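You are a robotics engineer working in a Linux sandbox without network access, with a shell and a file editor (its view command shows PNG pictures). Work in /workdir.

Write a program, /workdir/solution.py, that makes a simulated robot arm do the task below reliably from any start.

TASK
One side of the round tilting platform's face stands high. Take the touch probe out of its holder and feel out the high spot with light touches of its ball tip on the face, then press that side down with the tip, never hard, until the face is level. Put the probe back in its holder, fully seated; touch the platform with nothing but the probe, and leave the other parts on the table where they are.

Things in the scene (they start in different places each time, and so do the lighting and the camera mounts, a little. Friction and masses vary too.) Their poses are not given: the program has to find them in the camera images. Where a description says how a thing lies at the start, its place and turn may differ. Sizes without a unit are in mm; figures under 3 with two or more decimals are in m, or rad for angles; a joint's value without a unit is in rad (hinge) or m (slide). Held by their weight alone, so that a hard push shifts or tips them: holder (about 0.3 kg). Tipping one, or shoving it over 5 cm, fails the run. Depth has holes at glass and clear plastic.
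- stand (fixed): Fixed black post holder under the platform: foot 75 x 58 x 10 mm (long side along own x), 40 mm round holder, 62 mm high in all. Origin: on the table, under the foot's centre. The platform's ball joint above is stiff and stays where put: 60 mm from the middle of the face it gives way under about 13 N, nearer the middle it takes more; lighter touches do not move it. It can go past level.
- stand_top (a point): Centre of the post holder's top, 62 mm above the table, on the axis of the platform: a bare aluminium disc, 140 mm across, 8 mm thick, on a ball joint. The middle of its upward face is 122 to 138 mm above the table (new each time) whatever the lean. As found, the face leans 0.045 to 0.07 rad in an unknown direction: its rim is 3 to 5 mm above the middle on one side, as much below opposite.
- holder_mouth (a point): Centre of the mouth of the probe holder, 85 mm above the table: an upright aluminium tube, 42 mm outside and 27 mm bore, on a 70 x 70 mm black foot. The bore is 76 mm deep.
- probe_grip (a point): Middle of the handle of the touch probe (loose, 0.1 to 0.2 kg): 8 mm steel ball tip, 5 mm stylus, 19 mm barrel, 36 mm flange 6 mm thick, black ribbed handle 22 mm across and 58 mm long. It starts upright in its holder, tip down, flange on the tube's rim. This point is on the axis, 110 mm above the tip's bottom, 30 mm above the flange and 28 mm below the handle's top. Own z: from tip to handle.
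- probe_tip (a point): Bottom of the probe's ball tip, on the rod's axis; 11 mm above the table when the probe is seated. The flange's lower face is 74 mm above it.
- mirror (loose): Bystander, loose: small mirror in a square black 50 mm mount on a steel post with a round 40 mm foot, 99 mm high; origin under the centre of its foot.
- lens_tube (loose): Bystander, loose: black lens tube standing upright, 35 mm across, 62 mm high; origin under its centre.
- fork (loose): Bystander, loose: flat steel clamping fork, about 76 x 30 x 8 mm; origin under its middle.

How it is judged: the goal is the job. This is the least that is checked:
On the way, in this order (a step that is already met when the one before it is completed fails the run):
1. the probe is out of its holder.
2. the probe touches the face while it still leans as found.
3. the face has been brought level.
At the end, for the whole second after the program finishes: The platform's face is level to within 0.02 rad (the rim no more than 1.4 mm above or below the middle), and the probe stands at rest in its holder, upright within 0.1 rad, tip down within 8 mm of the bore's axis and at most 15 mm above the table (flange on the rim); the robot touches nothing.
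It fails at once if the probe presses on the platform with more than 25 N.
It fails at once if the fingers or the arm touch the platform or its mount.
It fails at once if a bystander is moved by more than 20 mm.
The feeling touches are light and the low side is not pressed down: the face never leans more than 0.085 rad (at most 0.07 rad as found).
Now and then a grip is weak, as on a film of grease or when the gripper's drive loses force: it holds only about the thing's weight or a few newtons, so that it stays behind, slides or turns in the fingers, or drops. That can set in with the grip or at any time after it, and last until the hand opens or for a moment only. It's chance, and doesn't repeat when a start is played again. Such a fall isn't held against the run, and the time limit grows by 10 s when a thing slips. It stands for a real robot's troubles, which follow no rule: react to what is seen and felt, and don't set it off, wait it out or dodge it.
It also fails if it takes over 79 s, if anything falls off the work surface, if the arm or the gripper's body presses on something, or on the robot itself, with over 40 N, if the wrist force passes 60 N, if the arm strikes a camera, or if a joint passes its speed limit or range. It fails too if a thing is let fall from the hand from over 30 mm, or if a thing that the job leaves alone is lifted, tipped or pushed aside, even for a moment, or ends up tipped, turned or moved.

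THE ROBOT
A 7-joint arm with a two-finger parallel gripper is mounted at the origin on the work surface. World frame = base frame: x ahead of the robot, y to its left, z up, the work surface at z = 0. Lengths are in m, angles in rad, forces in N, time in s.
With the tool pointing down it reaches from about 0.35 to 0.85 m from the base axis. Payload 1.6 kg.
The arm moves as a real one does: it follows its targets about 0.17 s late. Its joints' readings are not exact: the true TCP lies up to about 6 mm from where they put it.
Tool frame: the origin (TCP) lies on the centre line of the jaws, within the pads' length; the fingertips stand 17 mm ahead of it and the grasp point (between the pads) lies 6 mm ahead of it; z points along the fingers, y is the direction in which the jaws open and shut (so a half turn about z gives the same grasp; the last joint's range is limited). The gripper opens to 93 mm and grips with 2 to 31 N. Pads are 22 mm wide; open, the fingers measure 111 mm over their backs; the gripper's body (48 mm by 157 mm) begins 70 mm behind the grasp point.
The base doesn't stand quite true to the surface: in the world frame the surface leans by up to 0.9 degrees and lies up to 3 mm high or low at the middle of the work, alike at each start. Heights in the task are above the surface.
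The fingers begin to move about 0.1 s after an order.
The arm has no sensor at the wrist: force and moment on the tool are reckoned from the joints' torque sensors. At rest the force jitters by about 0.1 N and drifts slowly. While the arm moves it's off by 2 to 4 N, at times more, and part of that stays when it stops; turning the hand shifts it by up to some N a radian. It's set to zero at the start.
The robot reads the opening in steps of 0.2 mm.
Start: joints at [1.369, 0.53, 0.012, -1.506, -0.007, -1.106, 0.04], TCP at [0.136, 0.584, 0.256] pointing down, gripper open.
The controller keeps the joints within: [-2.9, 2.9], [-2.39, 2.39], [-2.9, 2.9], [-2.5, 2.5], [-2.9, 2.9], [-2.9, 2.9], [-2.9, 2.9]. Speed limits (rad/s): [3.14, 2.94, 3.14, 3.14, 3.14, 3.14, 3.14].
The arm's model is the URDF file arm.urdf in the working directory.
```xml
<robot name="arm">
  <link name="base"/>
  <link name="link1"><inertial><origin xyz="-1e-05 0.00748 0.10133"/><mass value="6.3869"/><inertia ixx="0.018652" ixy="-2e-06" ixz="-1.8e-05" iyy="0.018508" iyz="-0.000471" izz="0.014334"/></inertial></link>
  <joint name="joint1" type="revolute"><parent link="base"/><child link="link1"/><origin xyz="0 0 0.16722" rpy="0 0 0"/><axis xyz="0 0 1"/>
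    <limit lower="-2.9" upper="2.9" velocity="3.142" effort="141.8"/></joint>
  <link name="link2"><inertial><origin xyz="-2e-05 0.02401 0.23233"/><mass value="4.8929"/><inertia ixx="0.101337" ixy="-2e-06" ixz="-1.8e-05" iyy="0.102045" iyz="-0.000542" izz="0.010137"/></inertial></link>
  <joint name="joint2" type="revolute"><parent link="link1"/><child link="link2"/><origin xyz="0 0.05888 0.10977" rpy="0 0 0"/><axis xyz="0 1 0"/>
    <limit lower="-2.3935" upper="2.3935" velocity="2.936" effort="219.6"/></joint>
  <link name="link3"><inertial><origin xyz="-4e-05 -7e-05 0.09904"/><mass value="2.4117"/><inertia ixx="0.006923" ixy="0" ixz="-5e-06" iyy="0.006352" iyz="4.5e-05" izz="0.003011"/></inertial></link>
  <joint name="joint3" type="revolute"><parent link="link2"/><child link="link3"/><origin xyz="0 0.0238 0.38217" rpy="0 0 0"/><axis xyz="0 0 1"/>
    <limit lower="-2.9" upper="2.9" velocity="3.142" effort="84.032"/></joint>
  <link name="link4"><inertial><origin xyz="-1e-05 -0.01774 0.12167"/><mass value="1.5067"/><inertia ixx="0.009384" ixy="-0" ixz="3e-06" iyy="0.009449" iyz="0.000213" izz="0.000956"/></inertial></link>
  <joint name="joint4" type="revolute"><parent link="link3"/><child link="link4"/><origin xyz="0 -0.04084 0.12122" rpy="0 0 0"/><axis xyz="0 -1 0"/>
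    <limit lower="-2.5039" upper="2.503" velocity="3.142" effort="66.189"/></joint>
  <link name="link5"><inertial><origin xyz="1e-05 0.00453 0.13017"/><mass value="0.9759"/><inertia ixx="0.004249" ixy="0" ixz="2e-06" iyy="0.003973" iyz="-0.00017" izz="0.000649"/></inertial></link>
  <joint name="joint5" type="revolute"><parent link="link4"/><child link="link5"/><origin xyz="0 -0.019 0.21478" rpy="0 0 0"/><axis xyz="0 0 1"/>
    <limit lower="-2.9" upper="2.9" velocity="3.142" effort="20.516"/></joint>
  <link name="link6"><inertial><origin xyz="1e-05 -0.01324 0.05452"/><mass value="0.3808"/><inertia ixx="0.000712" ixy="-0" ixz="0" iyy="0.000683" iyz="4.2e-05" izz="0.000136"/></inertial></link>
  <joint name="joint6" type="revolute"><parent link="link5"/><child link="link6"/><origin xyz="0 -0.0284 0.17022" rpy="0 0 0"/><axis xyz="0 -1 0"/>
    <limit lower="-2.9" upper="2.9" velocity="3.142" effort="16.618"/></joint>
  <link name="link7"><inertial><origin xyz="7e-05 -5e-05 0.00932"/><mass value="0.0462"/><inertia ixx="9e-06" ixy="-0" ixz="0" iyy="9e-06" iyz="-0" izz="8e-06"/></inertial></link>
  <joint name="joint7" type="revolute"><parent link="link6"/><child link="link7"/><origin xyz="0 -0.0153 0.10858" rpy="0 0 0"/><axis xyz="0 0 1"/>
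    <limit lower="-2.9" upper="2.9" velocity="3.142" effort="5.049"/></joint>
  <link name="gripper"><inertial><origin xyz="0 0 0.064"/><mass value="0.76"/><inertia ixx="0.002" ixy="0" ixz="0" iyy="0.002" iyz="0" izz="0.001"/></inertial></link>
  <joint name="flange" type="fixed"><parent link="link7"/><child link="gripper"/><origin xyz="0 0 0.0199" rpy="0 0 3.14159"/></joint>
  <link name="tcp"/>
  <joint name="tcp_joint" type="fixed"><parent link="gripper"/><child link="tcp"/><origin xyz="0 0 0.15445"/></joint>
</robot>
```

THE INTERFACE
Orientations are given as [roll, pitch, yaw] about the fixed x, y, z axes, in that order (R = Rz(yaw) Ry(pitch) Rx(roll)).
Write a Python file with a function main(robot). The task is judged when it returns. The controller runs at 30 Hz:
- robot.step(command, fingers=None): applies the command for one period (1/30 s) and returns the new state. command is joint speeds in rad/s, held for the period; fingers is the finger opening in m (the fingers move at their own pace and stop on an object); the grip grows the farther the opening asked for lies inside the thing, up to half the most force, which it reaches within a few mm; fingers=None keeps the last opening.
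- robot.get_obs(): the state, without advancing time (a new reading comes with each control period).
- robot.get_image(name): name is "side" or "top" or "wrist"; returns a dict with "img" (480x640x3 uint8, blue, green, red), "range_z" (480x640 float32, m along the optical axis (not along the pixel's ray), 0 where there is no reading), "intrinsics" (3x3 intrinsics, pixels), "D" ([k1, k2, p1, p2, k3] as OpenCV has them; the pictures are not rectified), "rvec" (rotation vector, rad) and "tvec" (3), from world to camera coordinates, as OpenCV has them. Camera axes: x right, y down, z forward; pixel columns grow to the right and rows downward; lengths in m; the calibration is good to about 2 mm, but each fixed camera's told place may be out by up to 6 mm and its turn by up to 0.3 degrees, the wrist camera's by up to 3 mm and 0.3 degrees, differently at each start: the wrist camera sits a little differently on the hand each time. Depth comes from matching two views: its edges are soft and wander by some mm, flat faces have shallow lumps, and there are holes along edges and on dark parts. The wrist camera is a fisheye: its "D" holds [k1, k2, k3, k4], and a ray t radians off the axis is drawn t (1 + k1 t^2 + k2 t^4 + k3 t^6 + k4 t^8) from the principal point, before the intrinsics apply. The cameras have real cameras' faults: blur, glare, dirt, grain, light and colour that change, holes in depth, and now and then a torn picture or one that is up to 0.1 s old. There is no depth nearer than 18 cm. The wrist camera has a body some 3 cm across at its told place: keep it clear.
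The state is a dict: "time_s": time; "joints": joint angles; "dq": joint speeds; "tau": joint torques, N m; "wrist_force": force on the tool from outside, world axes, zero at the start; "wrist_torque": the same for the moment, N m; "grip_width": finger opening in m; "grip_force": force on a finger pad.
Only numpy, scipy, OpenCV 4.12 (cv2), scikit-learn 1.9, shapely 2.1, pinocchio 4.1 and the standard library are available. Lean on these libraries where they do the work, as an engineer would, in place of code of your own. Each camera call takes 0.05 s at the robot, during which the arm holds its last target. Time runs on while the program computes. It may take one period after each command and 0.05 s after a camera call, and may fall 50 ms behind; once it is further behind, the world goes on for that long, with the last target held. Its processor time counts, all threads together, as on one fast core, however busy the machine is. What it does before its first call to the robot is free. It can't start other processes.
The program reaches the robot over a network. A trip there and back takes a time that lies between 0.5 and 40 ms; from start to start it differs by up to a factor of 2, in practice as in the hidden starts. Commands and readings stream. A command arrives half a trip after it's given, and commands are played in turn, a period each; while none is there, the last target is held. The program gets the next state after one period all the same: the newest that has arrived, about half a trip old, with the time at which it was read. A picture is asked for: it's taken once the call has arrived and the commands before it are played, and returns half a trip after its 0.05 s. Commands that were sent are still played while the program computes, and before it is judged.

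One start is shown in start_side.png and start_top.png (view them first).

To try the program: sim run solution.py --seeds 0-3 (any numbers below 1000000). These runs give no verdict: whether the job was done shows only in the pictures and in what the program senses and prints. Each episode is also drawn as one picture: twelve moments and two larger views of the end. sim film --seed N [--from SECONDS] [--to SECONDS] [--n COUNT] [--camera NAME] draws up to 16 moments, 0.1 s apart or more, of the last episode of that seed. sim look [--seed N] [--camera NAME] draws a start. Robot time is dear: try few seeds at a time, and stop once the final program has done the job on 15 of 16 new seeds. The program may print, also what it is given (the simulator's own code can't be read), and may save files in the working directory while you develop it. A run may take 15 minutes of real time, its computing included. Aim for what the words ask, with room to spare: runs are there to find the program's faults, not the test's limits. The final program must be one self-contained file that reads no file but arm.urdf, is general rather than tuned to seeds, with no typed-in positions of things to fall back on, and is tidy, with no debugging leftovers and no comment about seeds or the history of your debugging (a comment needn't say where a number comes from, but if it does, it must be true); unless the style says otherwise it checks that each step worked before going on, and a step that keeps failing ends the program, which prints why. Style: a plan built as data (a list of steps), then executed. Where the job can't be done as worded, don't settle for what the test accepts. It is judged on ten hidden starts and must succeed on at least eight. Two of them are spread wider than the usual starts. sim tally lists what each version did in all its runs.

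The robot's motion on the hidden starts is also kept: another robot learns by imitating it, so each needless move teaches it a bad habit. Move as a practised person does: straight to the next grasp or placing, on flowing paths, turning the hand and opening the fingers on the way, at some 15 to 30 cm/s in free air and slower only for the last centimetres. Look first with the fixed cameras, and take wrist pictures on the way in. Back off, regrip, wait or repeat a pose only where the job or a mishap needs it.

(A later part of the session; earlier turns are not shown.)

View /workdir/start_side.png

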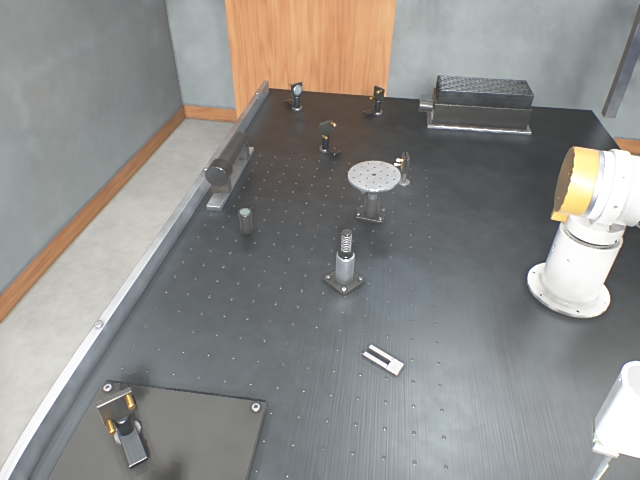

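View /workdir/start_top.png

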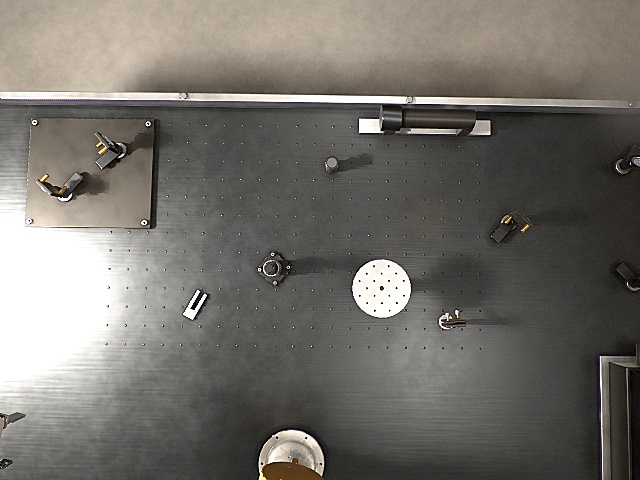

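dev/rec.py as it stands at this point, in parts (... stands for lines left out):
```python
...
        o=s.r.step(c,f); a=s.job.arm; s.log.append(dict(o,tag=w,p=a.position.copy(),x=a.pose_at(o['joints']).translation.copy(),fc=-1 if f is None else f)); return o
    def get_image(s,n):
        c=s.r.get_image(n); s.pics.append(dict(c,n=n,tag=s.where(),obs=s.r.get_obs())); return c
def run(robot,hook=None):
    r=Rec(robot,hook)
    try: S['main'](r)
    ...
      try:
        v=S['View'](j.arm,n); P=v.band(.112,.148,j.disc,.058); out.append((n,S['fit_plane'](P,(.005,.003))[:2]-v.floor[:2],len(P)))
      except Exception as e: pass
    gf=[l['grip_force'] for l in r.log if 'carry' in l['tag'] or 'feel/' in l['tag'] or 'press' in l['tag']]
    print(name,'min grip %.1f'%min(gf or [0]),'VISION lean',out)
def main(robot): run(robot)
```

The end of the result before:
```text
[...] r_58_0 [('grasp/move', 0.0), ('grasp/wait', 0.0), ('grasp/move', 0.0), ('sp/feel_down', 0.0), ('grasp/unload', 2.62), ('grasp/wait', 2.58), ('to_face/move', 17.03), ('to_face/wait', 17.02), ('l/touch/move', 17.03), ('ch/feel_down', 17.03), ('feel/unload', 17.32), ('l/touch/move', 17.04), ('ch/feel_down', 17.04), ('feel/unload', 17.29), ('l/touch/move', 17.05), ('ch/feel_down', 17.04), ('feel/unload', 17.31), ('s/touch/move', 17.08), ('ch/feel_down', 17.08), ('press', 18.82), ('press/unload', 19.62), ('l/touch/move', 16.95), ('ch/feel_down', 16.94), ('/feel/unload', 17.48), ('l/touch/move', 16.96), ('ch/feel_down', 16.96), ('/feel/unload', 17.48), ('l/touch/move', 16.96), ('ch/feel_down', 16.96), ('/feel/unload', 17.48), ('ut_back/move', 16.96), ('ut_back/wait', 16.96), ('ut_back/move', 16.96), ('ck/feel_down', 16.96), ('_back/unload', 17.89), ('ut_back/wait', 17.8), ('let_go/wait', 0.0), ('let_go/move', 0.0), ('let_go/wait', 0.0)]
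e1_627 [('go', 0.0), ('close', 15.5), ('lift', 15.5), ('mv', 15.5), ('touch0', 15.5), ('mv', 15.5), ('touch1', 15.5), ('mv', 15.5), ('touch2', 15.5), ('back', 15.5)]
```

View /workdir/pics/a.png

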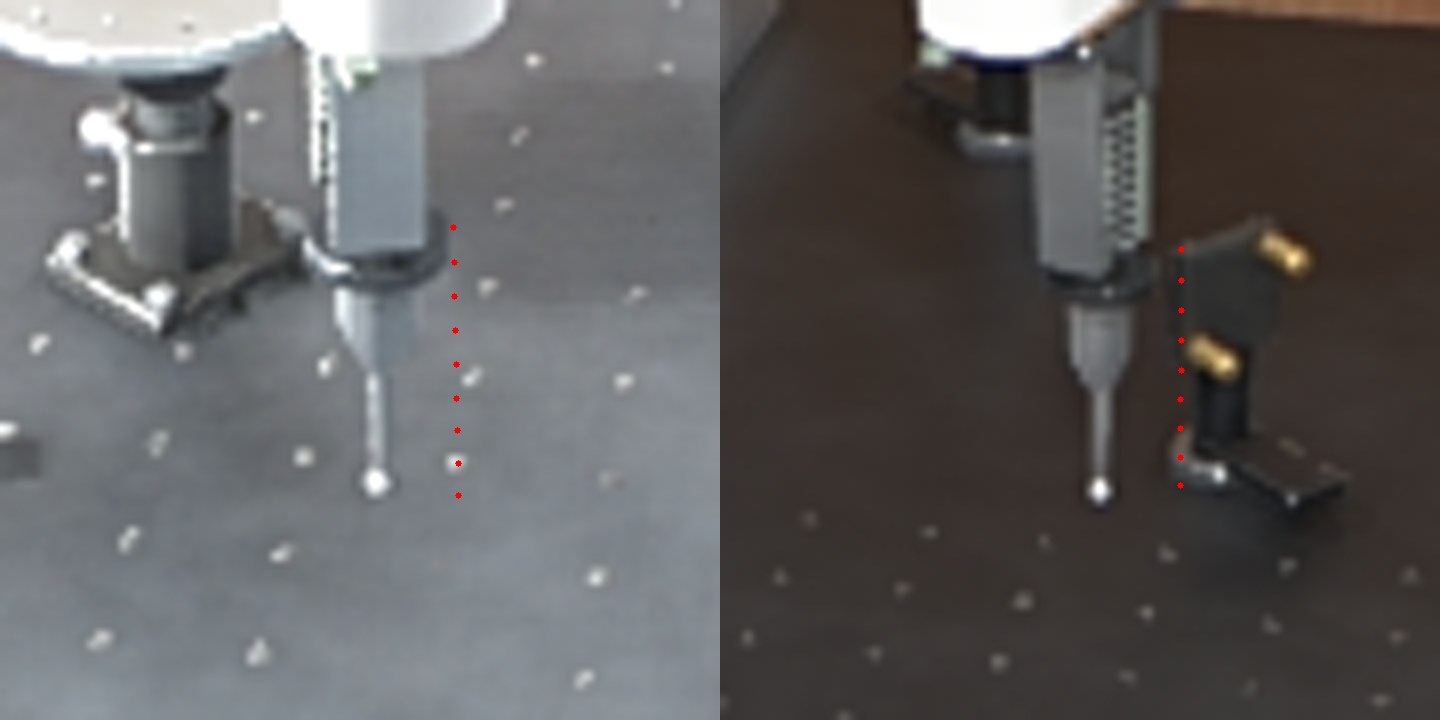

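```bash
cd /workdir; cat > solution.py <<'E'
"""Level the tilting platform with the touch probe, then put the probe back.

The job is the list PLAN at the end of this file. Each step checks its own result;
after a mishap it is tried again, or it names the steps that finish the job from there.
Lengths are in m. Positions are in the table frame: the base frame, turned and
shifted so that the work surface is z = 0.
"""
from collections import Counter
from itertools import product

import cv2
import numpy as np
import pinocchio as pin
from scipy.optimize import least_squares
from scipy.spatial import cKDTree

DT = 1 / 30
UP = np.array([0.0, 0.0, 1.0])

# The parts.
DISC_RADIUS = 0.070
DISC_HEIGHTS = (0.112, 0.148)       # band that holds the whole face
MOUTH_HEIGHT, BORE_RADIUS, TUBE_RADIUS = 0.085, 0.0135, 0.021
PROBE_LENGTH, HANDLE_RADIUS, BALL_RADIUS = 0.138, 0.011, 0.004
FLANGE_BOTTOM, FLANGE_TOP = 0.074, 0.080            # from the tip
PROBE_SHAPE = np.array([            # cylinders: from, to (from the tip), radius
    [0.0, 0.044, 0.003],
    [0.044, FLANGE_BOTTOM, 0.0095],
    [FLANGE_BOTTOM, FLANGE_TOP, 0.018],
    [FLANGE_TOP, PROBE_LENGTH, HANDLE_RADIUS]])
HANDLE_HEIGHT = MOUTH_HEIGHT - FLANGE_BOTTOM + PROBE_LENGTH     # its top, when seated

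# The robot.
FINGERTIP, PAD_HALF_WIDTH = 0.017, 0.011
HAND_BOXES = np.array([             # tool frame: lower corner, upper corner
    [[-0.012, -0.033, -0.064], [0.012, 0.033, FINGERTIP]],      # fingers
    [[-0.024, -0.079, -0.160], [0.024, 0.079, -0.064]],         # body
    [[0.0, 0.005, -0.160], [0.095, 0.045, -0.115]],             # camera
    [[-0.060, -0.060, -0.340], [0.060, 0.060, -0.160]]])        # wrist
LAG = 0.17                          # s
GIVE = 0.085e-3                     # m/N that the tip yields unseen by the joints
SQUEEZE = 15.5                      # N on a pad from the grip alone
JOINT_RANGE = np.array([2.9, 2.39, 2.9, 2.5, 2.9, 2.9, 2.9])
JOINT_SPEED = 2.0
JOINT_EASE = np.array([1, 1, 0.02, 1, 1, 1, 1])     # keeps the elbow upright
OPEN, AJAR, LOOSE, SHUT = 0.048, 0.030, 0.027, 0.0

# The way the job is done.
FREE_SPEED, CREEP_SPEED, ACCELERATION, TURN_SPEED = 0.28, 0.007, 0.7, 1.3
LOOK_HEIGHT = 0.225                 # TCP height from which the handle is in depth range
SAFE_HEIGHT = 0.30                  # TCP height at which hand and probe may turn freely
CARRY_HEIGHT = 0.195                # tip height that clears the disc even after a slide
TOUCH_RADIUS, PRESS_RADIUS = 0.052, 0.058
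TOUCH_FORCE, STAND_FORCE, BUMP_FORCE, PRESS_LIMIT = 2.2, 5.5, 7.0, 21.0
LEVEL_ENOUGH = 0.008                # rad
MAX_TRIES = 4


class Failed(Exception):
    """A step did not work. `then` replaces the rest of the plan; None means: try again."""

    def __init__(self, why, then=None):
        super().__init__(why)
        self.then = then


# ---------------------------------------------------------------- geometry

def unit(v):
    return v / np.linalg.norm(v)


def heading(yaw, pitch=0.0):
    return np.array([np.cos(yaw) * np.cos(pitch), np.sin(yaw) * np.cos(pitch), np.sin(pitch)])


def azimuth(v):
    return np.arctan2(v[1], v[0])


def at_height(point, z):
    return np.array([point[0], point[1], z])


def range_from(points, centre):
    """Horizontal distance."""
    return np.linalg.norm(points[..., :2] - centre[:2], axis=-1)


def turn_between(a, b):
    return pin.Quaternion.FromTwoVectors(a, b).matrix()


def pointing_down(yaw):
    x = heading(yaw)
    return np.column_stack([x, np.cross(-UP, x), -UP])


def smoothstep(u):
    return u * u * (3 - 2 * u)


def thinned(points, cell):
    """One point for each cube of the given size."""
    keys = np.floor(points / cell).astype(np.int64) @ [1 << 40, 1 << 20, 1]
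    return points[np.unique(keys, return_index=True)[1]]


def fit_plane(points, tolerances=()):
    """(a, b, c) of z = a x + b y + c, refitted to the points within each tolerance."""
    rows = np.column_stack([points[:, :2], np.ones(len(points))])
    plane = np.linalg.lstsq(rows, points[:, 2], rcond=None)[0]
    for tolerance in tolerances:
        near = np.abs(points[:, 2] - rows @ plane) < tolerance
        plane = np.linalg.lstsq(rows[near], points[near, 2], rcond=None)[0]
    return plane


def plane_z(plane, points):
    return points[..., :2] @ plane[:2] + plane[2]


def find_rings(rings, guess, reach, cell):
    """Common centre of level rings, each given as (points, inner radius, outer radius).

    Also returns the number of points that lie within the rings.
    """
    halo = 5 * cell
    half = int((reach + max(outer for _, _, outer in rings) + halo) / cell) + 1
    edges = (np.arange(-half, half + 2) - 0.5) * cell
    score = 0
    for points, inner, outer in rings:
        xy = points[:, :2] - guess[:2]
        seen = np.histogram2d(xy[:, 0], xy[:, 1], [edges, edges])[0].astype(np.float32)
        size = int((outer + halo) / cell)
        radius = np.hypot(*np.mgrid[-size:size + 1, -size:size + 1]) * cell
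        template = np.where((radius >= inner) & (radius <= outer), 1, -1).astype(np.float32)
        template[radius > outer + halo] = 0
        score = score + cv2.filter2D(seen, -1, template, borderType=cv2.BORDER_CONSTANT)
    score = cv2.GaussianBlur(score, (0, 0), 2)
    best = np.array(np.unravel_index(np.argmax(score), score.shape))
    centre = guess[:2] + (best - half) * cell
    return centre, sum(int((range_from(p, centre) < outer).sum()) for p, _, outer in rings)


def probe_distance(points, tip, axis):
    """Signed distance of points from the probe's surface; `axis` points towards the tip."""
    along = (tip - points) @ axis
    aside = np.linalg.norm(points - tip + np.outer(along, axis), axis=1)
    start, end, radius = PROBE_SHAPE.T[:, :, None]
    axial, radial = np.maximum(start - along, along - end), aside - radius
    return np.where(axial > 0, np.hypot(axial, np.maximum(radial, 0)), radial).min(axis=0)


def hand_clearance(position, rotation, obstacles):
    """Least distance from the hand to the obstacle points, or from its body to the table."""
    local = (obstacles - position) @ rotation
    gaps = [np.linalg.norm(local - np.clip(local, low, high), axis=1).min(initial=1)
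            for low, high in HAND_BOXES]
    lowest = (HAND_BOXES[1:] * rotation[2]).min(axis=1).sum(axis=1).min()
    return min(*gaps, position[2] + lowest)


def rounded_path(corners, blend):
    """Dense points along a polyline whose corners are cut by up to `blend`."""
    pieces, start = [], corners[0]
    for i in range(1, len(corners) - 1):
        corner, back, ahead = corners[i], start - corners[i], corners[i + 1] - corners[i]
        room = np.linalg.norm(ahead) / (1 if i == len(corners) - 2 else 2)
        enter = corner + unit(back) * min(blend, 0.99 * np.linalg.norm(back))
        leave = corner + unit(ahead) * min(blend, 0.99 * room)
        u = np.linspace(0, 1, 40, endpoint=False)[:, None]
        pieces.append(np.linspace(start, enter, 60, endpoint=False))
        pieces.append((1 - u) ** 2 * enter + 2 * u * (1 - u) * corner + u ** 2 * leave)
        start = leave
    pieces.append(np.linspace(start, corners[-1], 100))
    return np.vstack(pieces)


def timed_path(corners, speed, end_speed, blend):
    """One point per period along the rounded path, and the share of the way done at each."""
    corners = [c for i, c in enumerate(corners)
               if i == 0 or np.linalg.norm(c - corners[i - 1]) > 1e-4]
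    if len(corners) == 1:
        return np.array(corners), np.ones(1)
    path = rounded_path(corners, blend)
    ds = np.linalg.norm(np.diff(path, axis=0), axis=1)
    s = np.r_[0, np.cumsum(ds)]
    bend = np.linalg.norm(np.gradient(np.gradient(path, s, axis=0), s, axis=0), axis=1)
    v = np.minimum(speed, np.sqrt(1.5 * ACCELERATION / (bend + 1e-6)))
    v = np.minimum(v, max(end_speed, 0.015) + 6 * (s[-1] - s))     # ease into the goal
    v[0], v[-1] = 0, end_speed
    for i in range(1, len(v)):
        v[i] = min(v[i], np.sqrt(v[i - 1] ** 2 + 2 * ACCELERATION * ds[i - 1]))
    for i in range(len(v) - 2, -1, -1):
        v[i] = min(v[i], np.sqrt(v[i + 1] ** 2 + 2 * ACCELERATION * ds[i]))
    t = np.r_[0, np.cumsum(2 * ds / (v[1:] + v[:-1]))]
    done = np.interp(np.linspace(0, t[-1], int(t[-1] / DT) + 2)[1:], t, s)
    return np.column_stack([np.interp(done, s, axis) for axis in path.T]), done / s[-1]


# ---------------------------------------------------------------- the arm

class Arm:
    """Free and guarded moves on top of the joint speed interface, and a watch on the grip."""

    def __init__(self, robot):
        self.model = pin.buildModelFromUrdf("arm.urdf")
        self.data = self.model.createData()
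        self.tcp = self.model.getFrameId("tcp")
        self.robot = robot
        self.state = robot.get_obs()
        self.q = np.array(self.state["joints"], float)      # the target, not the reading
        self.rest = self.q.copy()
        self.least_grip = None      # pad force of a sound grip; None while the hand is empty
        self.slipped = False
        self.set_frame(pin.SE3.Identity())

    def set_frame(self, table_from_base):
        self.frame = table_from_base
        self.note_target()

    def note_target(self):
        target = self.pose_at(self.q)
        self.position, self.rotation = target.translation.copy(), target.rotation.copy()

    def pose_at(self, q):
        pin.framesForwardKinematics(self.model, self.data, q)
        return self.frame * self.data.oMf[self.tcp]

    @property
    def measured(self):
        return self.pose_at(np.asarray(self.state["joints"]))

    @property
    def lift_force(self):
        return self.state["wrist_force"][2]

    def solve(self, q, position, rotation, rounds=3):
        """Joints near q that put the TCP at the pose."""
        for _ in range(rounds):
            now = self.pose_at(q)
            error = np.r_[now.rotation.T @ (position - now.translation),
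                          pin.log3(now.rotation.T @ rotation)]
            if np.linalg.norm(error) < 1e-6:
                break
            jac = pin.computeFrameJacobian(self.model, self.data, q, self.tcp)
            eased = jac * JOINT_EASE
            change = eased.T @ np.linalg.solve(eased @ jac.T + 1e-6 * np.eye(6), error)
            q = q + change / max(1, np.abs(change).max() / 0.4)
        return q

    def joints_for(self, positions, rotation):
        """Joints at the first of the positions if the arm can run through them all, else None."""
        q = self.rest.copy()
        q[0] = azimuth(positions[0])
        q = self.solve(q, positions[0], self.pose_at(q).rotation, 10)
        q[6] += pin.log3(self.pose_at(q).rotation.T @ rotation)[2]
        q = self.solve(q, positions[0], rotation, 25)
        first = q = (q + np.pi) % (2 * np.pi) - np.pi
        for position in positions:
            q, before = self.solve(q, position, rotation, 6), q
            if (np.linalg.norm(self.pose_at(q).translation - position) > 1e-4
                    or (np.abs(q) > JOINT_RANGE - 0.1).any() or np.abs(q - before).max() > 0.7
                    or min(abs(q[3]), abs(q[5])) < 0.15):
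                return None
        return first

    def step_joints(self, goal, fingers=None):
        command = (np.clip(goal, 0.02 - JOINT_RANGE, JOINT_RANGE - 0.02) - self.q) / DT
        command /= max(1, np.abs(command).max() / JOINT_SPEED)
        self.q = self.q + command * DT
        self.note_target()
        self.state = self.robot.step(command, fingers)
        if self.least_grip is not None:
            self.slipped |= self.state["grip_force"] < self.least_grip
            if self.state["grip_width"] < HANDLE_RADIUS:
                self.least_grip = None
                raise Failed("the probe has slipped out of the fingers", RECOVER)

    def step(self, position, rotation=None, fingers=None):
        rotation = self.rotation if rotation is None else rotation
        self.step_joints(self.solve(self.q, position, rotation), fingers)

    def wait(self, seconds, fingers=None):
        for _ in range(round(seconds / DT)):
            self.step_joints(self.q, fingers)

    def swing(self, goal, fingers=None):
        """Move in joint space, for large turns of the hand high above the table."""
        start = self.q
        way = np.linalg.norm(self.pose_at(goal).translation - self.position)
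        seconds = max(0.4, way / FREE_SPEED * 1.4, np.abs(goal - start).max() / TURN_SPEED * 1.2)
        for u in np.linspace(0, 1, round(seconds / DT) + 1)[1:]:
            self.step_joints(start + (goal - start) * smoothstep(u), fingers)

    def move(self, *corners, rotation=None, speed=FREE_SPEED, end_speed=0.0, blend=0.05,
             fingers=None, guarded=False, stop=lambda: False):
        """Flow through the corners. Returns False if `stop` or, if guarded, a bump ended it."""
        corners = [self.position, *corners]
        start = self.rotation
        turn = np.zeros(3) if rotation is None else pin.log3(rotation @ start.T)
        length = np.linalg.norm(np.diff(corners, axis=0), axis=1).sum()
        speed = min(speed, max(length, 1e-3) * TURN_SPEED / (1.5 * np.linalg.norm(turn) + 1e-6))
        free = self.lift_force
        for point, u in zip(*timed_path(corners, speed, end_speed, blend)):
            self.step(point, pin.exp3(turn * smoothstep(u)) @ start, fingers)
            load = self.lift_force - free
            free += load * (0.03 if load > 0 else 0.2)
            if guarded and load > BUMP_FORCE:
                self.unload(0.002)
                return False
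            if stop():
                return False
        return True

    def unload(self, gap):
        """Take the target back to `gap` above where the hand really is."""
        goal = at_height(self.position, self.measured.translation[2] + gap)
        for point in np.linspace(self.position, goal, 3)[1:]:
            self.step(point)

    def feel_down(self, distance, force=TOUCH_FORCE, fingers=None):
        """Creep down until something pushes back with `force`.

        Returns the TCP position at which the contact began and the force reading
        just before it, or None if nothing came within `distance`.
        """
        forces = [self.lift_force]
        for _ in range(int(distance / CREEP_SPEED / DT)):
            self.step(self.position - UP * CREEP_SPEED * DT, fingers=fingers)
            forces.append(self.lift_force)
            free = np.median(forces[-int(8 * force):-4] or forces[:1])
            load = forces[-1] - free
            if load > force and forces[-2] - free > force / 2:
                return self.measured.translation + UP * GIVE * load, free
        return None

    def grip(self):
        """Close on the handle and watch the grip from here on; False if it is not firm."""
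        self.wait(0.35, SHUT)
        if (abs(self.state["grip_width"] - 2 * HANDLE_RADIUS) > 0.003
                or self.state["grip_force"] < SQUEEZE - 1):
            return False
        self.watch_grip()
        return True

    def watch_grip(self):
        """A flange that bears on the fingertips adds to the pad force until the probe slides."""
        force = self.state["grip_force"]
        self.least_grip = SQUEEZE + 0.1 if force > SQUEEZE + 1 else min(force, SQUEEZE) - 1
        self.slipped = False

    def release(self, opening):
        self.least_grip, self.slipped = None, False
        self.wait(0.3, opening)


# ---------------------------------------------------------------- the cameras

class View:
    """A depth picture as points in the table frame, with their heights above the surface."""

    rays = {}

    def __init__(self, arm, camera):
        shot = arm.robot.get_image(camera)
        if camera not in self.rays:
            pixels = np.mgrid[:480, :640][::-1].reshape(2, -1).T.astype(np.float32)[:, None]
            undistort = cv2.fisheye.undistortPoints if camera == "wrist" else cv2.undistortPoints
            rays = undistort(np.ascontiguousarray(pixels), shot["intrinsics"], shot["D"])[:, 0]
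            self.rays[camera] = np.column_stack([rays, np.ones(len(rays), np.float32)])
        depth = shot["range_z"].ravel()
        pose = arm.frame * pin.SE3(cv2.Rodrigues(shot["rvec"])[0], shot["tvec"]).inverse()
        self.eye = pose.translation.copy()
        points = (self.rays[camera] * depth[:, None])[depth > 0] @ pose.rotation.T + self.eye
        reach = range_from(points, np.zeros(2))
        self.points = points[(reach > 0.2) & (reach < 0.9) & (points[:, 0] > 0.1)
                             & (points[:, 2] > -0.04)]
        table = self.points[self.points[:, 2] < 0.03][::7]
        if len(table) < 300:
            raise Failed(f"the {camera} camera does not see the table")
        self.floor = fit_plane(table, (0.010, 0.005, 0.004))
        self.heights = self.points[:, 2] - plane_z(self.floor, self.points)

    def band(self, low, high, centre=None, radius=None):
        """The points between two heights, if wanted only those around a centre."""
        points = self.points[(self.heights > low) & (self.heights < high)]
        return points if centre is None else points[range_from(points, centre) < radius]

    def on_table(self, xy, height):
        return at_height(xy, plane_z(self.floor, xy) + height)


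def things_in(views, low):
    """Thinned points of all that stands on the table, from `low` up."""
    return thinned(np.vstack([view.band(low, 0.19) for view in views]), 0.004)


def spot_disc(views):
    """Rough centre of the face, from the fixed cameras."""
    points = np.vstack([view.band(*DISC_HEIGHTS) for view in views])
    if len(points) > 300:
        centre, support = find_rings([(points, 0, DISC_RADIUS)], points.mean(0), 0.6, 0.004)
        if support > 300:
            return at_height(centre, np.median(points[range_from(points, centre) < 0.06, 2]))
    raise Failed("the platform is not to be seen")


def spot_handle(views, disc):
    """Rough place of the upright probe: a slim thing that ends at the handle's height."""
    points = np.vstack([view.band(HANDLE_HEIGHT - 0.035, HANDLE_HEIGHT + 0.01) for view in views])
    points = points[range_from(points, disc) > DISC_RADIUS + 0.025]
    taller = np.vstack([view.band(HANDLE_HEIGHT + 0.015, 0.2) for view in views])

    def count(others, radius):
        return cKDTree(others[:, :2]).query_ball_point(points[:, :2], radius, return_length=True)

    score = 2 * count(points, 0.02) - count(points, 0.05) - count(taller, 0.05)
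    if score.max(initial=0) < 12:
        raise Failed("the probe is not to be seen")
    near = range_from(points, points[np.argmax(score)]) < 0.025
    return at_height(points[near].mean(0), HANDLE_HEIGHT)


def see_handle(view, guess):
    """Middle of the handle's top in a wrist picture, if the probe stands in the holder."""
    cap = view.band(HANDLE_HEIGHT - 0.004, HANDLE_HEIGHT + 0.004, guess, 0.05)
    collar = view.band(MOUTH_HEIGHT - 0.003, MOUTH_HEIGHT + 0.009, guess, 0.06)
    centre, support = find_rings([(cap, 0, HANDLE_RADIUS), (collar, 0, TUBE_RADIUS)],
                                 guess, 0.035, 0.0005)
    handle = view.band(MOUTH_HEIGHT + 0.015, HANDLE_HEIGHT + 0.004, centre, 0.016)
    too_high = view.band(HANDLE_HEIGHT + 0.005, 0.2, centre, 0.025)
    if support < 100 or len(handle) < 20 or len(too_high) > len(handle) / 4:
        return None
    return view.on_table(centre, HANDLE_HEIGHT)


def see_mouth(view, guess):
    """Centre of the empty holder's mouth in a wrist picture."""
    rim = view.band(MOUTH_HEIGHT - 0.004, MOUTH_HEIGHT + 0.004, guess, 0.06)
    centre, support = find_rings([(rim, BORE_RADIUS, TUBE_RADIUS)], guess, 0.035, 0.0005)
    return view.on_table(centre, MOUTH_HEIGHT) if support > 150 else None


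def see_face(view, guess):
    """Centre and rough plane of the face in a wrist picture."""
    inner = view.band(*DISC_HEIGHTS, guess, 0.055)
    if len(inner) < 500:
        raise Failed("the wrist camera does not see the face")
    plane = fit_plane(inner, (0.004, 0.002))
    points = view.band(*DISC_HEIGHTS, guess, 0.11)
    points = points[np.abs(points[:, 2] - plane_z(plane, points)) < 0.003]
    centre, _ = find_rings([(points, 0, DISC_RADIUS)], guess, 0.03, 0.001)
    return at_height(centre, plane_z(plane, centre)), plane


def see_tip(view, hand, pivot, axis, above):
    """The held probe's tip in the tool frame, from the points higher than `above`."""
    points = (view.band(above, 0.5) - hand.translation) @ hand.rotation - pivot
    along = points @ axis
    aside = np.linalg.norm(points - np.outer(along, axis), axis=1)
    points = points[(along > 0.05) & (along < 0.16) & (aside < 0.008 + 0.3 * along)]
    if len(points) < 12:
        return None
    length = np.linalg.norm(points, axis=1)
    front = np.median(points[length > np.percentile(length, 90) - BALL_RADIUS], axis=0)
    sight = unit(pivot + front - hand.actInv(view.eye))
    return pivot + front + BALL_RADIUS * (0.7 * sight + 0.7 * unit(front))


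def fit_lying_probe(points):
    """Tip and axis of the probe that fits the points, or None if they show something else."""
    if len(points) < 120:
        return None
    points = points[::len(points) // 400 + 1]
    middle = np.median(points, axis=0)
    yaw = azimuth(np.linalg.svd((points - middle)[:, :2], full_matrices=False)[2][0])

    def pose(x):
        axis = heading(x[3], x[4])
        return x[:3] + FLANGE_TOP * axis, axis

    def misfit(x):
        return probe_distance(points, *pose(x))

    starts = [np.r_[middle - 0.009 * UP + shift * heading(way), way, 0]
              for way, shift in product((yaw, yaw + np.pi), (0.0, 0.015))]
    fits = [least_squares(misfit, start, loss="cauchy", f_scale=0.0015, max_nfev=25,
                          x_scale=[1, 1, 1, 20, 20]) for start in starts]
    best = min(fits, key=lambda fit: fit.cost)
    tip, axis = pose(best.x)
    fitting = points[np.abs(best.fun) < 0.0025]
    if len(fitting) < 0.6 * len(points) or np.ptp(fitting @ axis) < 0.06:
        return None
    return tip, axis


# ---------------------------------------------------------------- the job

class Job:
    """What is known about the scene, and the steps that the plans are made of."""

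    def __init__(self, robot):
        self.arm = Arm(robot)
        self.upright = None         # hand orientation for the whole job
        self.scene = None           # what stood on the table at the start
        self.mouth = None           # centre of the holder's mouth
        self.disc = None            # centre of the face
        self.face = None            # plane of the face
        self.level = np.zeros(2)    # slope that the table has at the platform
        self.is_level = False
        self.tip = None             # the held probe's tip, in the tool frame
        self.axis = None            # and its direction from handle to tip
        self.fallen = None          # place of a dropped probe
        self.obstacles = None       # and all else that is on the table then

    def hand_for(self, tip):
        """TCP position that puts the probe's tip at a point."""
        return tip - self.arm.rotation @ self.tip

    def tip_now(self):
        return self.arm.position + self.arm.rotation @ self.tip

    def lean(self):
        return self.face[:2] - self.level

    def look(self):
        """A wrist picture, once the arm has caught up with its target."""
        self.arm.wait(LAG)
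        return View(self.arm, "wrist")

    def look_at_tip(self, view, above):
        return see_tip(view, self.arm.measured, self.tip - 0.095 * self.axis, self.axis, above)

    def rest_of_job(self):
        """The steps that are left when the probe stands in its holder."""
        return [] if self.is_level else PLAN[1:]

    def survey(self):
        """Find the table, the platform and the probe with the fixed cameras."""
        arm = self.arm
        views = [View(arm, "top"), View(arm, "side")]
        disc = spot_disc(views)
        handle = spot_handle(views, disc)
        floor = np.mean([view.floor for view in views], axis=0)
        arm.set_frame(pin.SE3(turn_between(UP, np.r_[-floor[:2], 1]), floor[2] * UP).inverse())
        self.disc = arm.frame.act(disc)
        self.mouth = at_height(arm.frame.act(handle), MOUTH_HEIGHT)
        self.scene = things_in(views, 0.008) @ arm.frame.rotation.T + arm.frame.translation
        self.upright = pointing_down(azimuth(self.disc + self.mouth))

    def look_into_holder(self):
        """Bring the empty hand over the holder; the handle's top if the probe stands there."""
        arm = self.arm
        spot = at_height(self.mouth, LOOK_HEIGHT)
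        if np.linalg.norm(pin.log3(arm.rotation.T @ self.upright)[:2]) > 0.2:
            arm.move(at_height(arm.position, max(arm.position[2], LOOK_HEIGHT)))
            arm.swing(arm.solve(np.r_[azimuth(spot), arm.rest[1:]], spot, self.upright, 20), OPEN)
        elif range_from(arm.position, spot) > 0.03:
            arm.move(spot + UP * 0.025, spot, rotation=self.upright, fingers=OPEN)
        else:
            arm.move(at_height(arm.position, LOOK_HEIGHT), rotation=self.upright, fingers=OPEN)
        top = see_handle(self.look(), self.mouth)
        if top is None:
            top = see_handle(self.look(), self.mouth)
        if top is not None:
            self.mouth = top - UP * (HANDLE_HEIGHT - MOUTH_HEIGHT)
        return top

    def grasp(self):
        """Come down around the handle of the probe in its holder, and take it."""
        top = self.look_into_holder()
        if top is None:
            raise Failed("the wrist camera does not see the probe in the holder")
        self.take_handle(top + UP * 0.035)

    def take_handle(self, *way):
        """Grip with the fingertips on the flange, which then carries the press."""
        arm = self.arm
        tip = self.mouth - UP * FLANGE_BOTTOM
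        seat = tip + UP * (FLANGE_TOP + FINGERTIP)
        clear = arm.move(*way, seat + UP * 0.007, end_speed=CREEP_SPEED, speed=0.15, blend=0.02,
                         guarded=True)
        contact = clear and arm.feel_down(0.017, fingers=LOOSE)
        if not contact:
            raise Failed("the fingertips did not come down on the flange", PLAN[1:])
        arm.unload(0.0)
        arm.wait(LAG)
        if not arm.grip():
            arm.release(OPEN)
            raise Failed("the fingers do not hold the handle firmly", [Job.regrip, *PLAN[2:]])
        self.tip, self.axis = arm.rotation.T @ (tip - contact[0]), arm.rotation.T @ -UP

    def touch_spots(self):
        """Three spots round the face; over the first, the hand hides least of it."""
        yaw = azimuth(self.upright[:, 0]) + np.pi
        return [self.disc + TOUCH_RADIUS * heading(yaw + k * 2 * np.pi / 3) for k in range(3)]

    def carry_to_face(self):
        """Draw the probe from the holder and bring it over the platform."""
        arm = self.arm
        spot = self.touch_spots()[0]
        corners = [at_height(self.tip_now(), CARRY_HEIGHT + 0.005),
                   at_height(spot, CARRY_HEIGHT), at_height(spot, CARRY_HEIGHT - 0.02)]
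        if not arm.move(*map(self.hand_for, corners), blend=0.06,
                        stop=lambda: arm.slipped and range_from(self.tip_now(), self.mouth) < 0.004):
            raise Failed("the probe slips as it is drawn", [Job.lower, Job.regrip, *PLAN[2:]])

    def sight_face(self):
        """Place the face more closely with the wrist camera, and see that the tip is there."""
        view = self.look()
        self.disc, self.face = see_face(view, self.disc)
        self.level = view.floor[:2] / 2     # half-way between the wrist and the fixed cameras
        tip = self.look_at_tip(view, plane_z(self.face, self.tip_now()) + 0.004
                               - plane_z(view.floor, self.disc) + 0.006)
        print("tip", self.tip, tip, "face", self.disc, self.face, view.floor)  # DEV
        if tip is not None and range_from(tip, self.tip) > 0.008:
            raise Failed("the probe has turned in the fingers", START_OVER)
        if self.arm.slipped or (tip is not None and tip[2] > self.tip[2] + 0.008):
            raise Failed("the probe slips in the fingers", [Job.regrip_on_face, *PLAN[4:]])

    def touch(self, spot, tolerance):
        """Hop to a spot on the face and feel it. Returns the tip's place and the free force."""
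        arm = self.arm
        here, there = self.tip_now(), at_height(spot, plane_z(self.face, spot))
        hop = max(here[2], there[2]) + 0.014
        if here[2] > there[2] + 0.02:
            corners = [there + UP * 0.02]
        else:
            corners = [at_height(here, hop), at_height(there, hop)]
        corners.append(there + UP * (tolerance + 0.001))
        clear = arm.move(*map(self.hand_for, corners), end_speed=CREEP_SPEED, blend=0.03,
                         speed=0.2, guarded=True, stop=lambda: arm.slipped)
        contact = clear and arm.feel_down(2 * tolerance + 0.003)
        if arm.slipped:
            raise Failed("the probe slips in the fingers", [Job.regrip_on_face, *PLAN[4:]])
        if contact:
            tip = contact[0] + arm.rotation @ self.tip
            print("  touch", tip, "off %.2f" % (1e3 * (tip[2] - plane_z(self.face, tip))))  # DEV
            if abs(tip[2] - plane_z(self.face, tip)) < tolerance:
                return tip, contact[1]
        arm.move(arm.position + UP * 0.04)
        raise Failed("the face was not felt where it should be", PLAN[3:])

    def feel(self):
        """Measure the face's lean with three light touches."""
        touches = []
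        for spot in sorted(self.touch_spots(), key=lambda spot: range_from(spot, self.tip_now())):
            touches.append(self.touch(spot, 0.004)[0])
            self.arm.unload(0.001)
        self.face = fit_plane(np.array(touches))
        self.is_level = np.linalg.norm(self.lean()) < LEVEL_ENOUGH
        print(f"felt a lean of {np.linalg.norm(self.lean()):.4f} rad")
        print(self.lean(), self.face)  # DEV

    def press(self):
        """Press the high side down to the height of the middle."""
        if self.is_level:
            return
        arm = self.arm
        tip, free = self.touch(self.disc + PRESS_RADIUS * heading(azimuth(self.lean())), 0.003)
        self.face = np.r_[self.level, plane_z(self.face, self.disc) - self.level @ self.disc[:2]]
        goal = plane_z(self.face, tip)
        deepest = arm.position[2] - (tip[2] - goal) - 0.008
        while arm.position[2] > deepest:
            load = arm.lift_force - free
            left = arm.measured.act(self.tip)[2] + GIVE * load - goal
            if load > PRESS_LIMIT or left < 0.0001:
                break
            speed = 0.006 if load < 8 else np.clip(2 * left, 0.0015, 0.004)
            arm.step(arm.position - UP * speed * DT)
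        print("  press load %.1f left %.2f" % (load, left * 1e3))  # DEV
        arm.unload(0.001)

    def confirm_level(self):
        """Feel the face again, and press once more if it still leans."""
        if not self.is_level:
            self.feel()
        if not self.is_level:
            raise Failed("the face still leans", PLAN[5:])

    def carry_to_holder(self):
        """Bring the probe from the platform to just above the holder."""
        arm = self.arm
        here, height = self.tip_now(), self.disc[2] + 0.045
        corners = [at_height(here, max(here[2], height)), at_height(self.mouth, height),
                   self.mouth + UP * 0.065]
        if not arm.move(*map(self.hand_for, corners),
                        stop=lambda: arm.slipped and range_from(self.tip_now(), self.disc) < 0.06):
            raise Failed("the probe slips in the fingers",
                         [Job.regrip_on_face, *(PLAN[7:] if self.is_level else PLAN[4:])])

    def insert(self):
        """Line the tip up with the holder's mouth and lower the probe until the flange sits."""
        arm = self.arm
        view = self.look()
        mouth = see_mouth(view, self.mouth)
        tip = self.look_at_tip(view, MOUTH_HEIGHT + 0.007)
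        print("tip", self.tip, tip, "mouth", self.mouth, mouth)  # DEV
        if mouth is not None:
            self.mouth = mouth
        if tip is not None:
            slide = (tip - self.tip) @ self.axis
            aside = tip - self.tip - slide * self.axis
            if abs(aside[0]) + abs(aside[2]) > 0.006:       # turned between the pads
                self.axis = unit(self.axis * (0.095 + slide) + aside * [1, 0, 1])
            self.tip = tip if abs(slide) > 0.005 else self.tip + aside
        plumb = turn_between(arm.rotation @ self.axis, -UP) @ arm.rotation
        self.lower(self.mouth + UP * 0.015 - plumb @ self.tip, plumb)

    def lower(self, entry=None, rotation=None):
        """Lower the probe along the bore until it is carried by its flange."""
        arm = self.arm
        if entry is not None and np.linalg.norm(pin.log3(rotation.T @ arm.rotation)) > 0.02:
            arm.move(entry, rotation=rotation, guarded=True)
        seat = self.hand_for(self.mouth - UP * FLANGE_BOTTOM)
        way = [] if entry is None else [entry]
        clear = arm.move(*way, seat + UP * 0.006, speed=0.07, end_speed=CREEP_SPEED, blend=0.02,
                         guarded=True)
        if not clear:
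            arm.wait(0.3)
        contact = arm.feel_down(0.016)
        arm.unload(0.0005)
        print("  seat", contact and contact[0] - seat)  # DEV
        if entry is not None and (not contact or contact[0][2] > seat[2] + 0.012):
            arm.move(self.hand_for(self.mouth + UP * 0.065))
            raise Failed("the probe did not slide into the holder")
        arm.wait(LAG)

    def let_go(self):
        """Open, rise clear of the handle and see that the probe stands in the holder."""
        self.arm.release(OPEN)
        if self.look_into_holder() is None:
            raise Failed("the probe does not stand in the holder", RECOVER)

    # Steps for mishaps.

    def regrip(self):
        """Take a fresh hold of the probe where it stands in the holder."""
        self.arm.release(OPEN)
        self.take_handle()

    def regrip_on_face(self):
        """Stand the probe on the face, pinned by its flange, and take a fresh hold."""
        arm = self.arm
        arm.unload(0.001)
        arm.wait(0.3)
        here = self.tip_now()
        contact = arm.feel_down(here[2] - plane_z(self.face, here) + 0.008, STAND_FORCE)
        tip = contact and contact[0] + arm.rotation @ self.tip
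        print("  stand", contact and tip[2] - plane_z(self.face, tip))  # DEV
        if contact and tip[2] - plane_z(self.face, tip) < 0.0025:
            arm.unload(-0.001)
            arm.release(AJAR)
            if arm.grip():
                arm.unload(0.001)
                return
        elif contact:
            self.tip = self.tip + self.axis * (tip[2] - plane_z(self.face, tip))
        arm.unload(0.002)
        arm.watch_grip()
        raise Failed("the probe needs a fresh hold in the holder",
                     PLAN[7:] if self.is_level else START_OVER)

    def search(self):
        """Find out where a lost probe has got to."""
        arm = self.arm
        if range_from(arm.position, self.mouth) < 0.03 and self.look_into_holder() is not None:
            raise Failed("the probe is in its holder", self.rest_of_job())
        self.is_level &= range_from(arm.position, self.disc) > 0.12
        arm.move(at_height(arm.position, max(arm.position[2], SAFE_HEIGHT)), fingers=OPEN)
        arm.wait(0.6)
        views = [View(arm, camera) for camera in ("top", "side", "wrist")]
        self.obstacles = things_in(views, 0.012)
        new = self.new_among(things_in(views, 0.012))
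        if len(new) < 30:
            raise Failed("the probe is not to be seen")
        crowd = cKDTree(new).query_ball_point(new, 0.03, return_length=True)
        self.fallen = new[np.argmax(crowd)]
        print("fallen", self.fallen, crowd.max(), len(new))  # DEV
        if range_from(self.fallen, self.mouth) < 0.02 and self.look_into_holder() is not None:
            raise Failed("the probe is in its holder", self.rest_of_job())

    def new_among(self, points):
        """The points that belong to nothing that stood on the table at the start."""
        off_disc, off_holder = range_from(points, self.disc), range_from(points, self.mouth)
        over_face = points[:, 2] > self.disc[2] + 0.009
        fixed = ((off_holder < TUBE_RADIUS + 0.005) | ((off_disc < 0.032) & ~over_face)
                 | ((off_disc < DISC_RADIUS + 0.008) & (points[:, 2] > 0.09) & ~over_face))
        unseen = cKDTree(self.scene).query(points, distance_upper_bound=0.011)[0] > 1
        return points[~fixed & (unseen | (over_face & (off_disc < DISC_RADIUS + 0.04)))]

    def sight_fallen(self):
        """Tip and axis of the dropped probe once it lies still, and the height it lies on."""
        arm = self.arm
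        rotation = pointing_down(azimuth(self.fallen))
        spot = at_height(self.fallen, np.clip(self.fallen[2] + 0.14, 0.21, SAFE_HEIGHT))
        spot -= 0.03 * rotation[:, 0]
        arm.swing(arm.solve(np.r_[azimuth(spot), arm.rest[1:]], spot, rotation, 20))
        before = None
        for _ in range(8):
            view = self.look()
            points = self.new_among(view.band(0.008, 0.19, self.fallen, 0.11))
            found = fit_lying_probe(points[np.abs(points[:, 2] - self.fallen[2]) < 0.05])
            print("  fit", found, len(points))  # DEV
            if found and before and np.linalg.norm(found[0] - before[0]) < 0.003:
                self.obstacles = np.vstack([self.obstacles, things_in([view], 0.012)])
                handle = found[0] - 0.105 * found[1]
                if handle[2] > 0.1:
                    return *found, plane_z(see_face(view, self.disc)[1], handle) + 0.002
                return *found, plane_z(view.floor, handle)
            before = found
        raise Failed("the probe is not seen lying still", RECOVER)

    def ways_to_pick(self, tip, axis, ground):
        """Slanted grips on the lying handle that the arm can reach, the roomiest first."""
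        across = unit(np.cross(axis, UP))
        ways = []
        for slant, roll in product((0.8, 0.55, 0.3), (0.0, -0.3, 0.3)):
            y = pin.exp3(axis * roll) @ across
            normal = np.cross(y, axis)
            z = np.sin(slant) * axis - np.cos(slant) * normal
            rotation = np.column_stack([np.cross(y, z), y, z])
            corner = FINGERTIP * z - PAD_HALF_WIDTH * rotation[:, 0]
            handle = tip - (FLANGE_TOP + 0.028) * axis
            room = handle[2] - ground - 0.004 - 0.028 * abs(y[2])
            if room < 0.004:
                continue
            position = handle - min(room, 0.012) * normal - corner
            entry = position - 0.06 * z
            way = [at_height(entry, SAFE_HEIGHT), entry, position]
            q = self.arm.joints_for([way[0], (way[0] + entry) / 2, *way[1:]], rotation)
            if q is not None:
                gap = min(hand_clearance(p, rotation, self.obstacles)
                          for p in (position, entry, entry + 0.05 * UP, entry + 0.1 * UP))
                ways.append((min(gap, 0.015) + 0.004 * slant - 0.01 * abs(roll), gap, q, way,
                             rotation))
        ways.sort(key=lambda way: -way[0])
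        return [way[2:] for way in ways if way[1] > 0.003]

    def way_to_holder(self, start):
        """Joints that hold the slanted probe upright over the holder, or None."""
        arm = self.arm
        others = self.obstacles[range_from(self.obstacles, self.mouth) > 0.035]
        ways = []
        for yaw in np.arange(12) * np.pi / 6:
            rotation = pin.exp3(UP * yaw) @ turn_between(self.axis, -UP)
            way = [at_height(self.mouth, z) - rotation @ self.tip for z in (0.2, 0.1, 0.01)]
            if hand_clearance(way[-1], rotation, others) < 0.02:
                continue
            q = arm.joints_for(way, rotation)
            if q is not None and all(arm.pose_at(between).act(self.tip)[2] > 0.17
                                     for between in np.linspace(start, q, 8)):
                ways.append((np.linalg.norm(q - start), q))
        return min(ways, key=lambda way: way[0])[1] if ways else None

    def pick_up(self):
        """Take the lying probe at a slant, so that a turn of the hand stands it upright."""
        arm = self.arm
        tip, axis, ground = self.sight_fallen()
        self.obstacles = self.obstacles[(probe_distance(self.obstacles, tip, axis) > 0.014)]
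        for start, way, rotation in self.ways_to_pick(tip, axis, ground):
            self.tip, self.axis = rotation.T @ (tip - way[-1]), rotation.T @ axis
            over_holder = self.way_to_holder(start)
            if over_holder is not None:
                break
        else:
            raise Failed("the probe lies where the hand cannot take it", RECOVER)
        arm.swing(start, OPEN)
        clear = arm.move(*way[1:], speed=0.15, blend=0.03, guarded=True)
        arm.wait(LAG)
        if not (clear and arm.grip()):
            arm.release(OPEN)
            arm.move(*way[1::-1])
            raise Failed("the fingers did not get the lying probe", RECOVER)
        arm.move(*way[1::-1], speed=0.2)
        arm.swing(over_holder)
        arm.move(self.hand_for(self.mouth + UP * 0.065))

    def resume(self):
        """Go on with what is left of the job."""
        if not self.is_level:
            raise Failed("the probe is back in its holder", self.rest_of_job())


PLAN = [Job.survey, Job.grasp, Job.carry_to_face, Job.sight_face, Job.feel, Job.press,
        Job.confirm_level, Job.carry_to_holder, Job.insert, Job.let_go]
START_OVER = [Job.carry_to_holder, Job.insert, Job.let_go, Job.resume]
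RECOVER = [Job.search, Job.pick_up, Job.insert, Job.let_go, Job.resume]


def main(robot):
    job = Job(robot)
    steps, failures = list(PLAN), Counter()
    while steps:
        step = steps.pop(0)
        try:
            step(job)
            print("%.1f" % job.arm.state["time_s"], step.__name__)  # DEV
        except Failed as failure:
            print(f"{job.arm.state['time_s']:.1f} s, {step.__name__}: {failure}")
            failures[step] += 1
            if failures[step] == MAX_TRIES:
                print(f"giving up: {step.__name__} keeps failing")
                return
            steps = [step, *steps] if failure.then is None else list(failure.then)
    print("done: the face is level and the probe is back in its holder")
E
python3 - <<'E'
s=open('dev/rec.py').read()
a=s.index("    out=[]")
s=s[:a]+'''    gf=[l['grip_force'] for l in r.log if 'carry' in l['tag'] or 'feel/' in l['tag'] or 'press' in l['tag']]
    print(name,'grip %.1f..%.1f'%(min(gf or [0]),max(gf or [0])),'frame slope',j.arm.frame.rotation[2,:2]*-1)
    if truth and j.arm.least_grip is None:
        a=j.arm; a.robot=robot; out=[]
        for d in(.06,.09):
            a.move(S['at_height'](a.position,.25),S['at_height'](j.disc-d*j.upright[:,0],.19+d*.6)); a.wait(.3); v=S['View'](a,'wrist')
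            P=v.band(.112,.148,j.disc,.062); out.append(S['fit_plane'](P,(.004,.002))[:2]-v.floor[:2])
        print('TRUTH lean',out,'%.4f'%np.linalg.norm(np.mean(out,0)))
def main(robot): run(robot,truth=True)
'''
s=s.replace("def run(robot,hook=None)","def run(robot,hook=None,truth=False)")
open('dev/rec.py','w').write(s)
E
sim run dev/rec.py --seeds 5-8
```

```text
seed 5: ran (50.88 s, 0.07 s of it while the program computed)
  peaks (forces smoothed over 0.04 s; joint_speed as a share of its limit): {'wrist_N': 14.55, 'joint_speed': 0.19}
  printed:
    0.0 survey
    6.4 grasp
    8.9 carry_to_face
    tip [-0.0005  0.0001  0.0992] [0.0002 0.0016 0.0992] face [ 0.4566 -0.3086  0.1344] [-0.034   0.0532  0.1663] [ 0.0068 -0.0027  0.0044]
    9.1 sight_face
      touch [ 0.4067 -0.2951  0.1362] off -0.59
      touch [ 0.4939 -0.2723  0.1341] off -0.96
      touch [ 0.4701 -0.3592  0.1305] off -0.74
    felt a lean of 0.0672 rad
    [-0.0412  0.0531] [-0.0378  0.0517  0.1669]
    15.3 feel
      touch [ 0.4214 -0.2631  0.1372] off -0.13
      press load 14.2 left 0.04
    18.9 press
      touch [ 0.4067 -0.2951  0.1335] off 0.08
      touch [ 0.4939 -0.2723  0.1336] off -0.06
      touch [ 0.4701 -0.3593  0.1336] off -0.10
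    felt a lean of 0.0021 rad
    [-0.0018  0.001 ] [ 0.0016 -0.0004  0.1328]
    24.8 confirm_level
    26.9 carry_to_holder
    tip [-0.0005  0.0001  0.0992] [-0.0121 -0.0014  0.1262] mouth [0.6257 0.0071 0.093 ] [0.6257 0.0071 0.093 ]
      seat None
    32.5 s, insert: the probe did not slide into the holder
    tip [-0.0121 -0.0014  0.1262] [-0.0304 -0.0021  0.1772] mouth [0.6257 0.0071 0.093 ] [0.6262 0.0071 0.0933]
      seat None
    37.8 s, insert: the probe did not slide into the holder
    tip [-0.0304 -0.0021  0.1772] None mouth [0.6262 0.0071 0.0933] None
      seat None
    43.6 s, insert: the probe did not slide into the holder
    tip [-0.0304 -0.0021  0.1772] None mouth [0.6262 0.0071 0.0933] None
      seat None
    49.4 s, insert: the probe did not slide into the holder
    giving up: insert keeps failing
    data/r_45_30.pkl grip 17.9..19.6 frame slope [ 0.0055 -0.0122]
seed 6: ran (36.22 s, 0.22 s of it while the program computed)
  peaks (forces smoothed over 0.04 s; joint_speed as a share of its limit): {'wrist_N': 5.51, 'joint_speed': 0.23}
  printed:
    0.0 survey
    7.7 grasp
    10.0 carry_to_face
    tip [-0.0004 -0.0001  0.0952] [-0.0085  0.0001  0.1165] face [0.5049 0.0419 0.1404] [0.0675 0.031  0.105 ] [0.0022 0.0093 0.0033]
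    10.2 s, sight_face: the probe has turned in the fingers
    12.1 carry_to_holder
    tip [-0.0004 -0.0001  0.0952] [-0.0085 -0.0017  0.1264] mouth [ 0.656  -0.1909  0.0899] [ 0.656  -0.1909  0.09  ]
      seat None
    17.6 s, insert: the probe did not slide into the holder
    tip [-0.0085 -0.0017  0.1264] [-0.0256 -0.0088  0.1852] mouth [ 0.656  -0.1909  0.09  ] [ 0.656  -0.1904  0.09  ]
      seat None
    23.1 s, insert: the probe did not slide into the holder
    tip [-0.0256 -0.0088  0.1852] None mouth [ 0.656  -0.1904  0.09  ] None
      seat None
    28.9 s, insert: the probe did not slide into the holder
    tip [-0.0256 -0.0088  0.1852] None mouth [ 0.656  -0.1904  0.09  ] None
      seat None
    34.7 s, insert: the probe did not slide into the holder
    giving up: insert keeps failing
    data/r_50_4.pkl grip 17.8..18.5 frame slope [ 0.0068 -0.0161]
seed 7: ran (37.02 s, 0.16 s of it while the program computed)
  peaks (forces smoothed over 0.04 s; joint_speed as a share of its limit): {'wrist_N': 13.35, 'joint_speed': 0.19}
  printed:
    0.0 survey
    6.9 grasp
    9.3 carry_to_face
    tip [-0.0005  0.      0.0966] [ 0.0002 -0.0003  0.0953] face [ 0.551  -0.2782  0.1308] [0.0303 0.0491 0.1277] [0.0028 0.0003 0.0028]
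    9.5 sight_face
      touch [ 0.5004 -0.2682  0.1293] off -0.47
      touch [ 0.5857 -0.2393  0.1333] off -0.43
      touch [ 0.568  -0.3277  0.1287] off -0.19
    felt a lean of 0.0550 rad
    [0.0303 0.0459] [0.0318 0.046  0.1257]
    15.6 feel
      touch [ 0.5834 -0.23    0.1336] off -0.04
      press load 14.0 left 0.09
    19.1 press
      touch [ 0.5857 -0.2394  0.1307] off 0.20
      touch [ 0.5004 -0.2682  0.1301] off -0.31
      touch [ 0.5681 -0.3277  0.1304] off -0.04
    felt a lean of 0.0057 rad
    [0.0054 0.0016] [0.0068 0.0018 0.1271]
    24.9 confirm_level
    27.0 carry_to_holder
    tip [-0.0005  0.      0.0966] [-0.0009 -0.      0.0968] mouth [0.6547 0.0332 0.0893] [0.6542 0.0332 0.0893]
      seat [ 0.0005 -0.0001  0.0003]
    30.8 insert
    32.2 let_go
    done: the face is level and the probe is back in its holder
    data/r_55_27.pkl grip 18.7..21.0 frame slope [ 0.0062 -0.014 ]
    TRUTH lean [array([0.0022, 0.0039]), array([0.0025, 0.0049])] 0.0050
seed 8: ran (38.33 s, 0.12 s of it while the program computed)
  peaks (forces smoothed over 0.04 s; joint_speed as a share of its limit): {'wrist_N': 12.79, 'joint_speed': 0.26}
  printed:
    0.0 survey
    7.6 grasp
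    10.3 carry_to_face
    tip [-0.0004 -0.0002  0.0972] [-0.0015 -0.0011  0.1013] face [0.5507 0.0274 0.127 ] [0.0231 0.0506 0.1129] [ 0.0058  0.0039 -0.0024]
    10.4 sight_face
      touch [0.5014 0.0427 0.1263] off -0.38
      touch [ 0.5628 -0.0233  0.1246] off -0.10
      touch [0.5892 0.0629 0.1294] off -0.28
    felt a lean of 0.0510 rad
    [0.0219 0.0461] [0.0248 0.048  0.1118]
    16.5 feel
      touch [0.5761 0.0798 0.1299] off -0.03
      press load 13.4 left 0.10
    19.5 press
      touch [0.5892 0.0628 0.1272] off 0.24
      touch [0.5015 0.0426 0.1264] off -0.29
      touch [ 0.5629 -0.0234  0.1266] off -0.05
    felt a lean of 0.0059 rad
    [0.0056 0.0017] [0.0085 0.0036 0.1219]
    25.4 confirm_level
    27.3 carry_to_holder
    tip [-0.0004 -0.0002  0.0972] [-0.003   0.0009  0.1032] mouth [ 0.4965 -0.3449  0.0857] [ 0.4965 -0.3449  0.0857]
      seat [ 0.0003 -0.0004 -0.0057]
    31.8 insert
    33.3 let_go
    done: the face is level and the probe is back in its holder
    data/r_55_2.pkl grip 17.4..19.6 frame slope [ 0.0033 -0.015 ]
    TRUTH lean [array([0.0014, 0.0016]), array([0.0006, 0.0018])] 0.0020
seed 5 drawn, picture: /workdir/pics/film_16_5.png
seed 6 drawn, picture: /workdir/pics/film_16_6.png
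seed 7 drawn, picture: /workdir/pics/film_16_7.png
seed 8 drawn, picture: /workdir/pics/film_16_8.png
4 run
```

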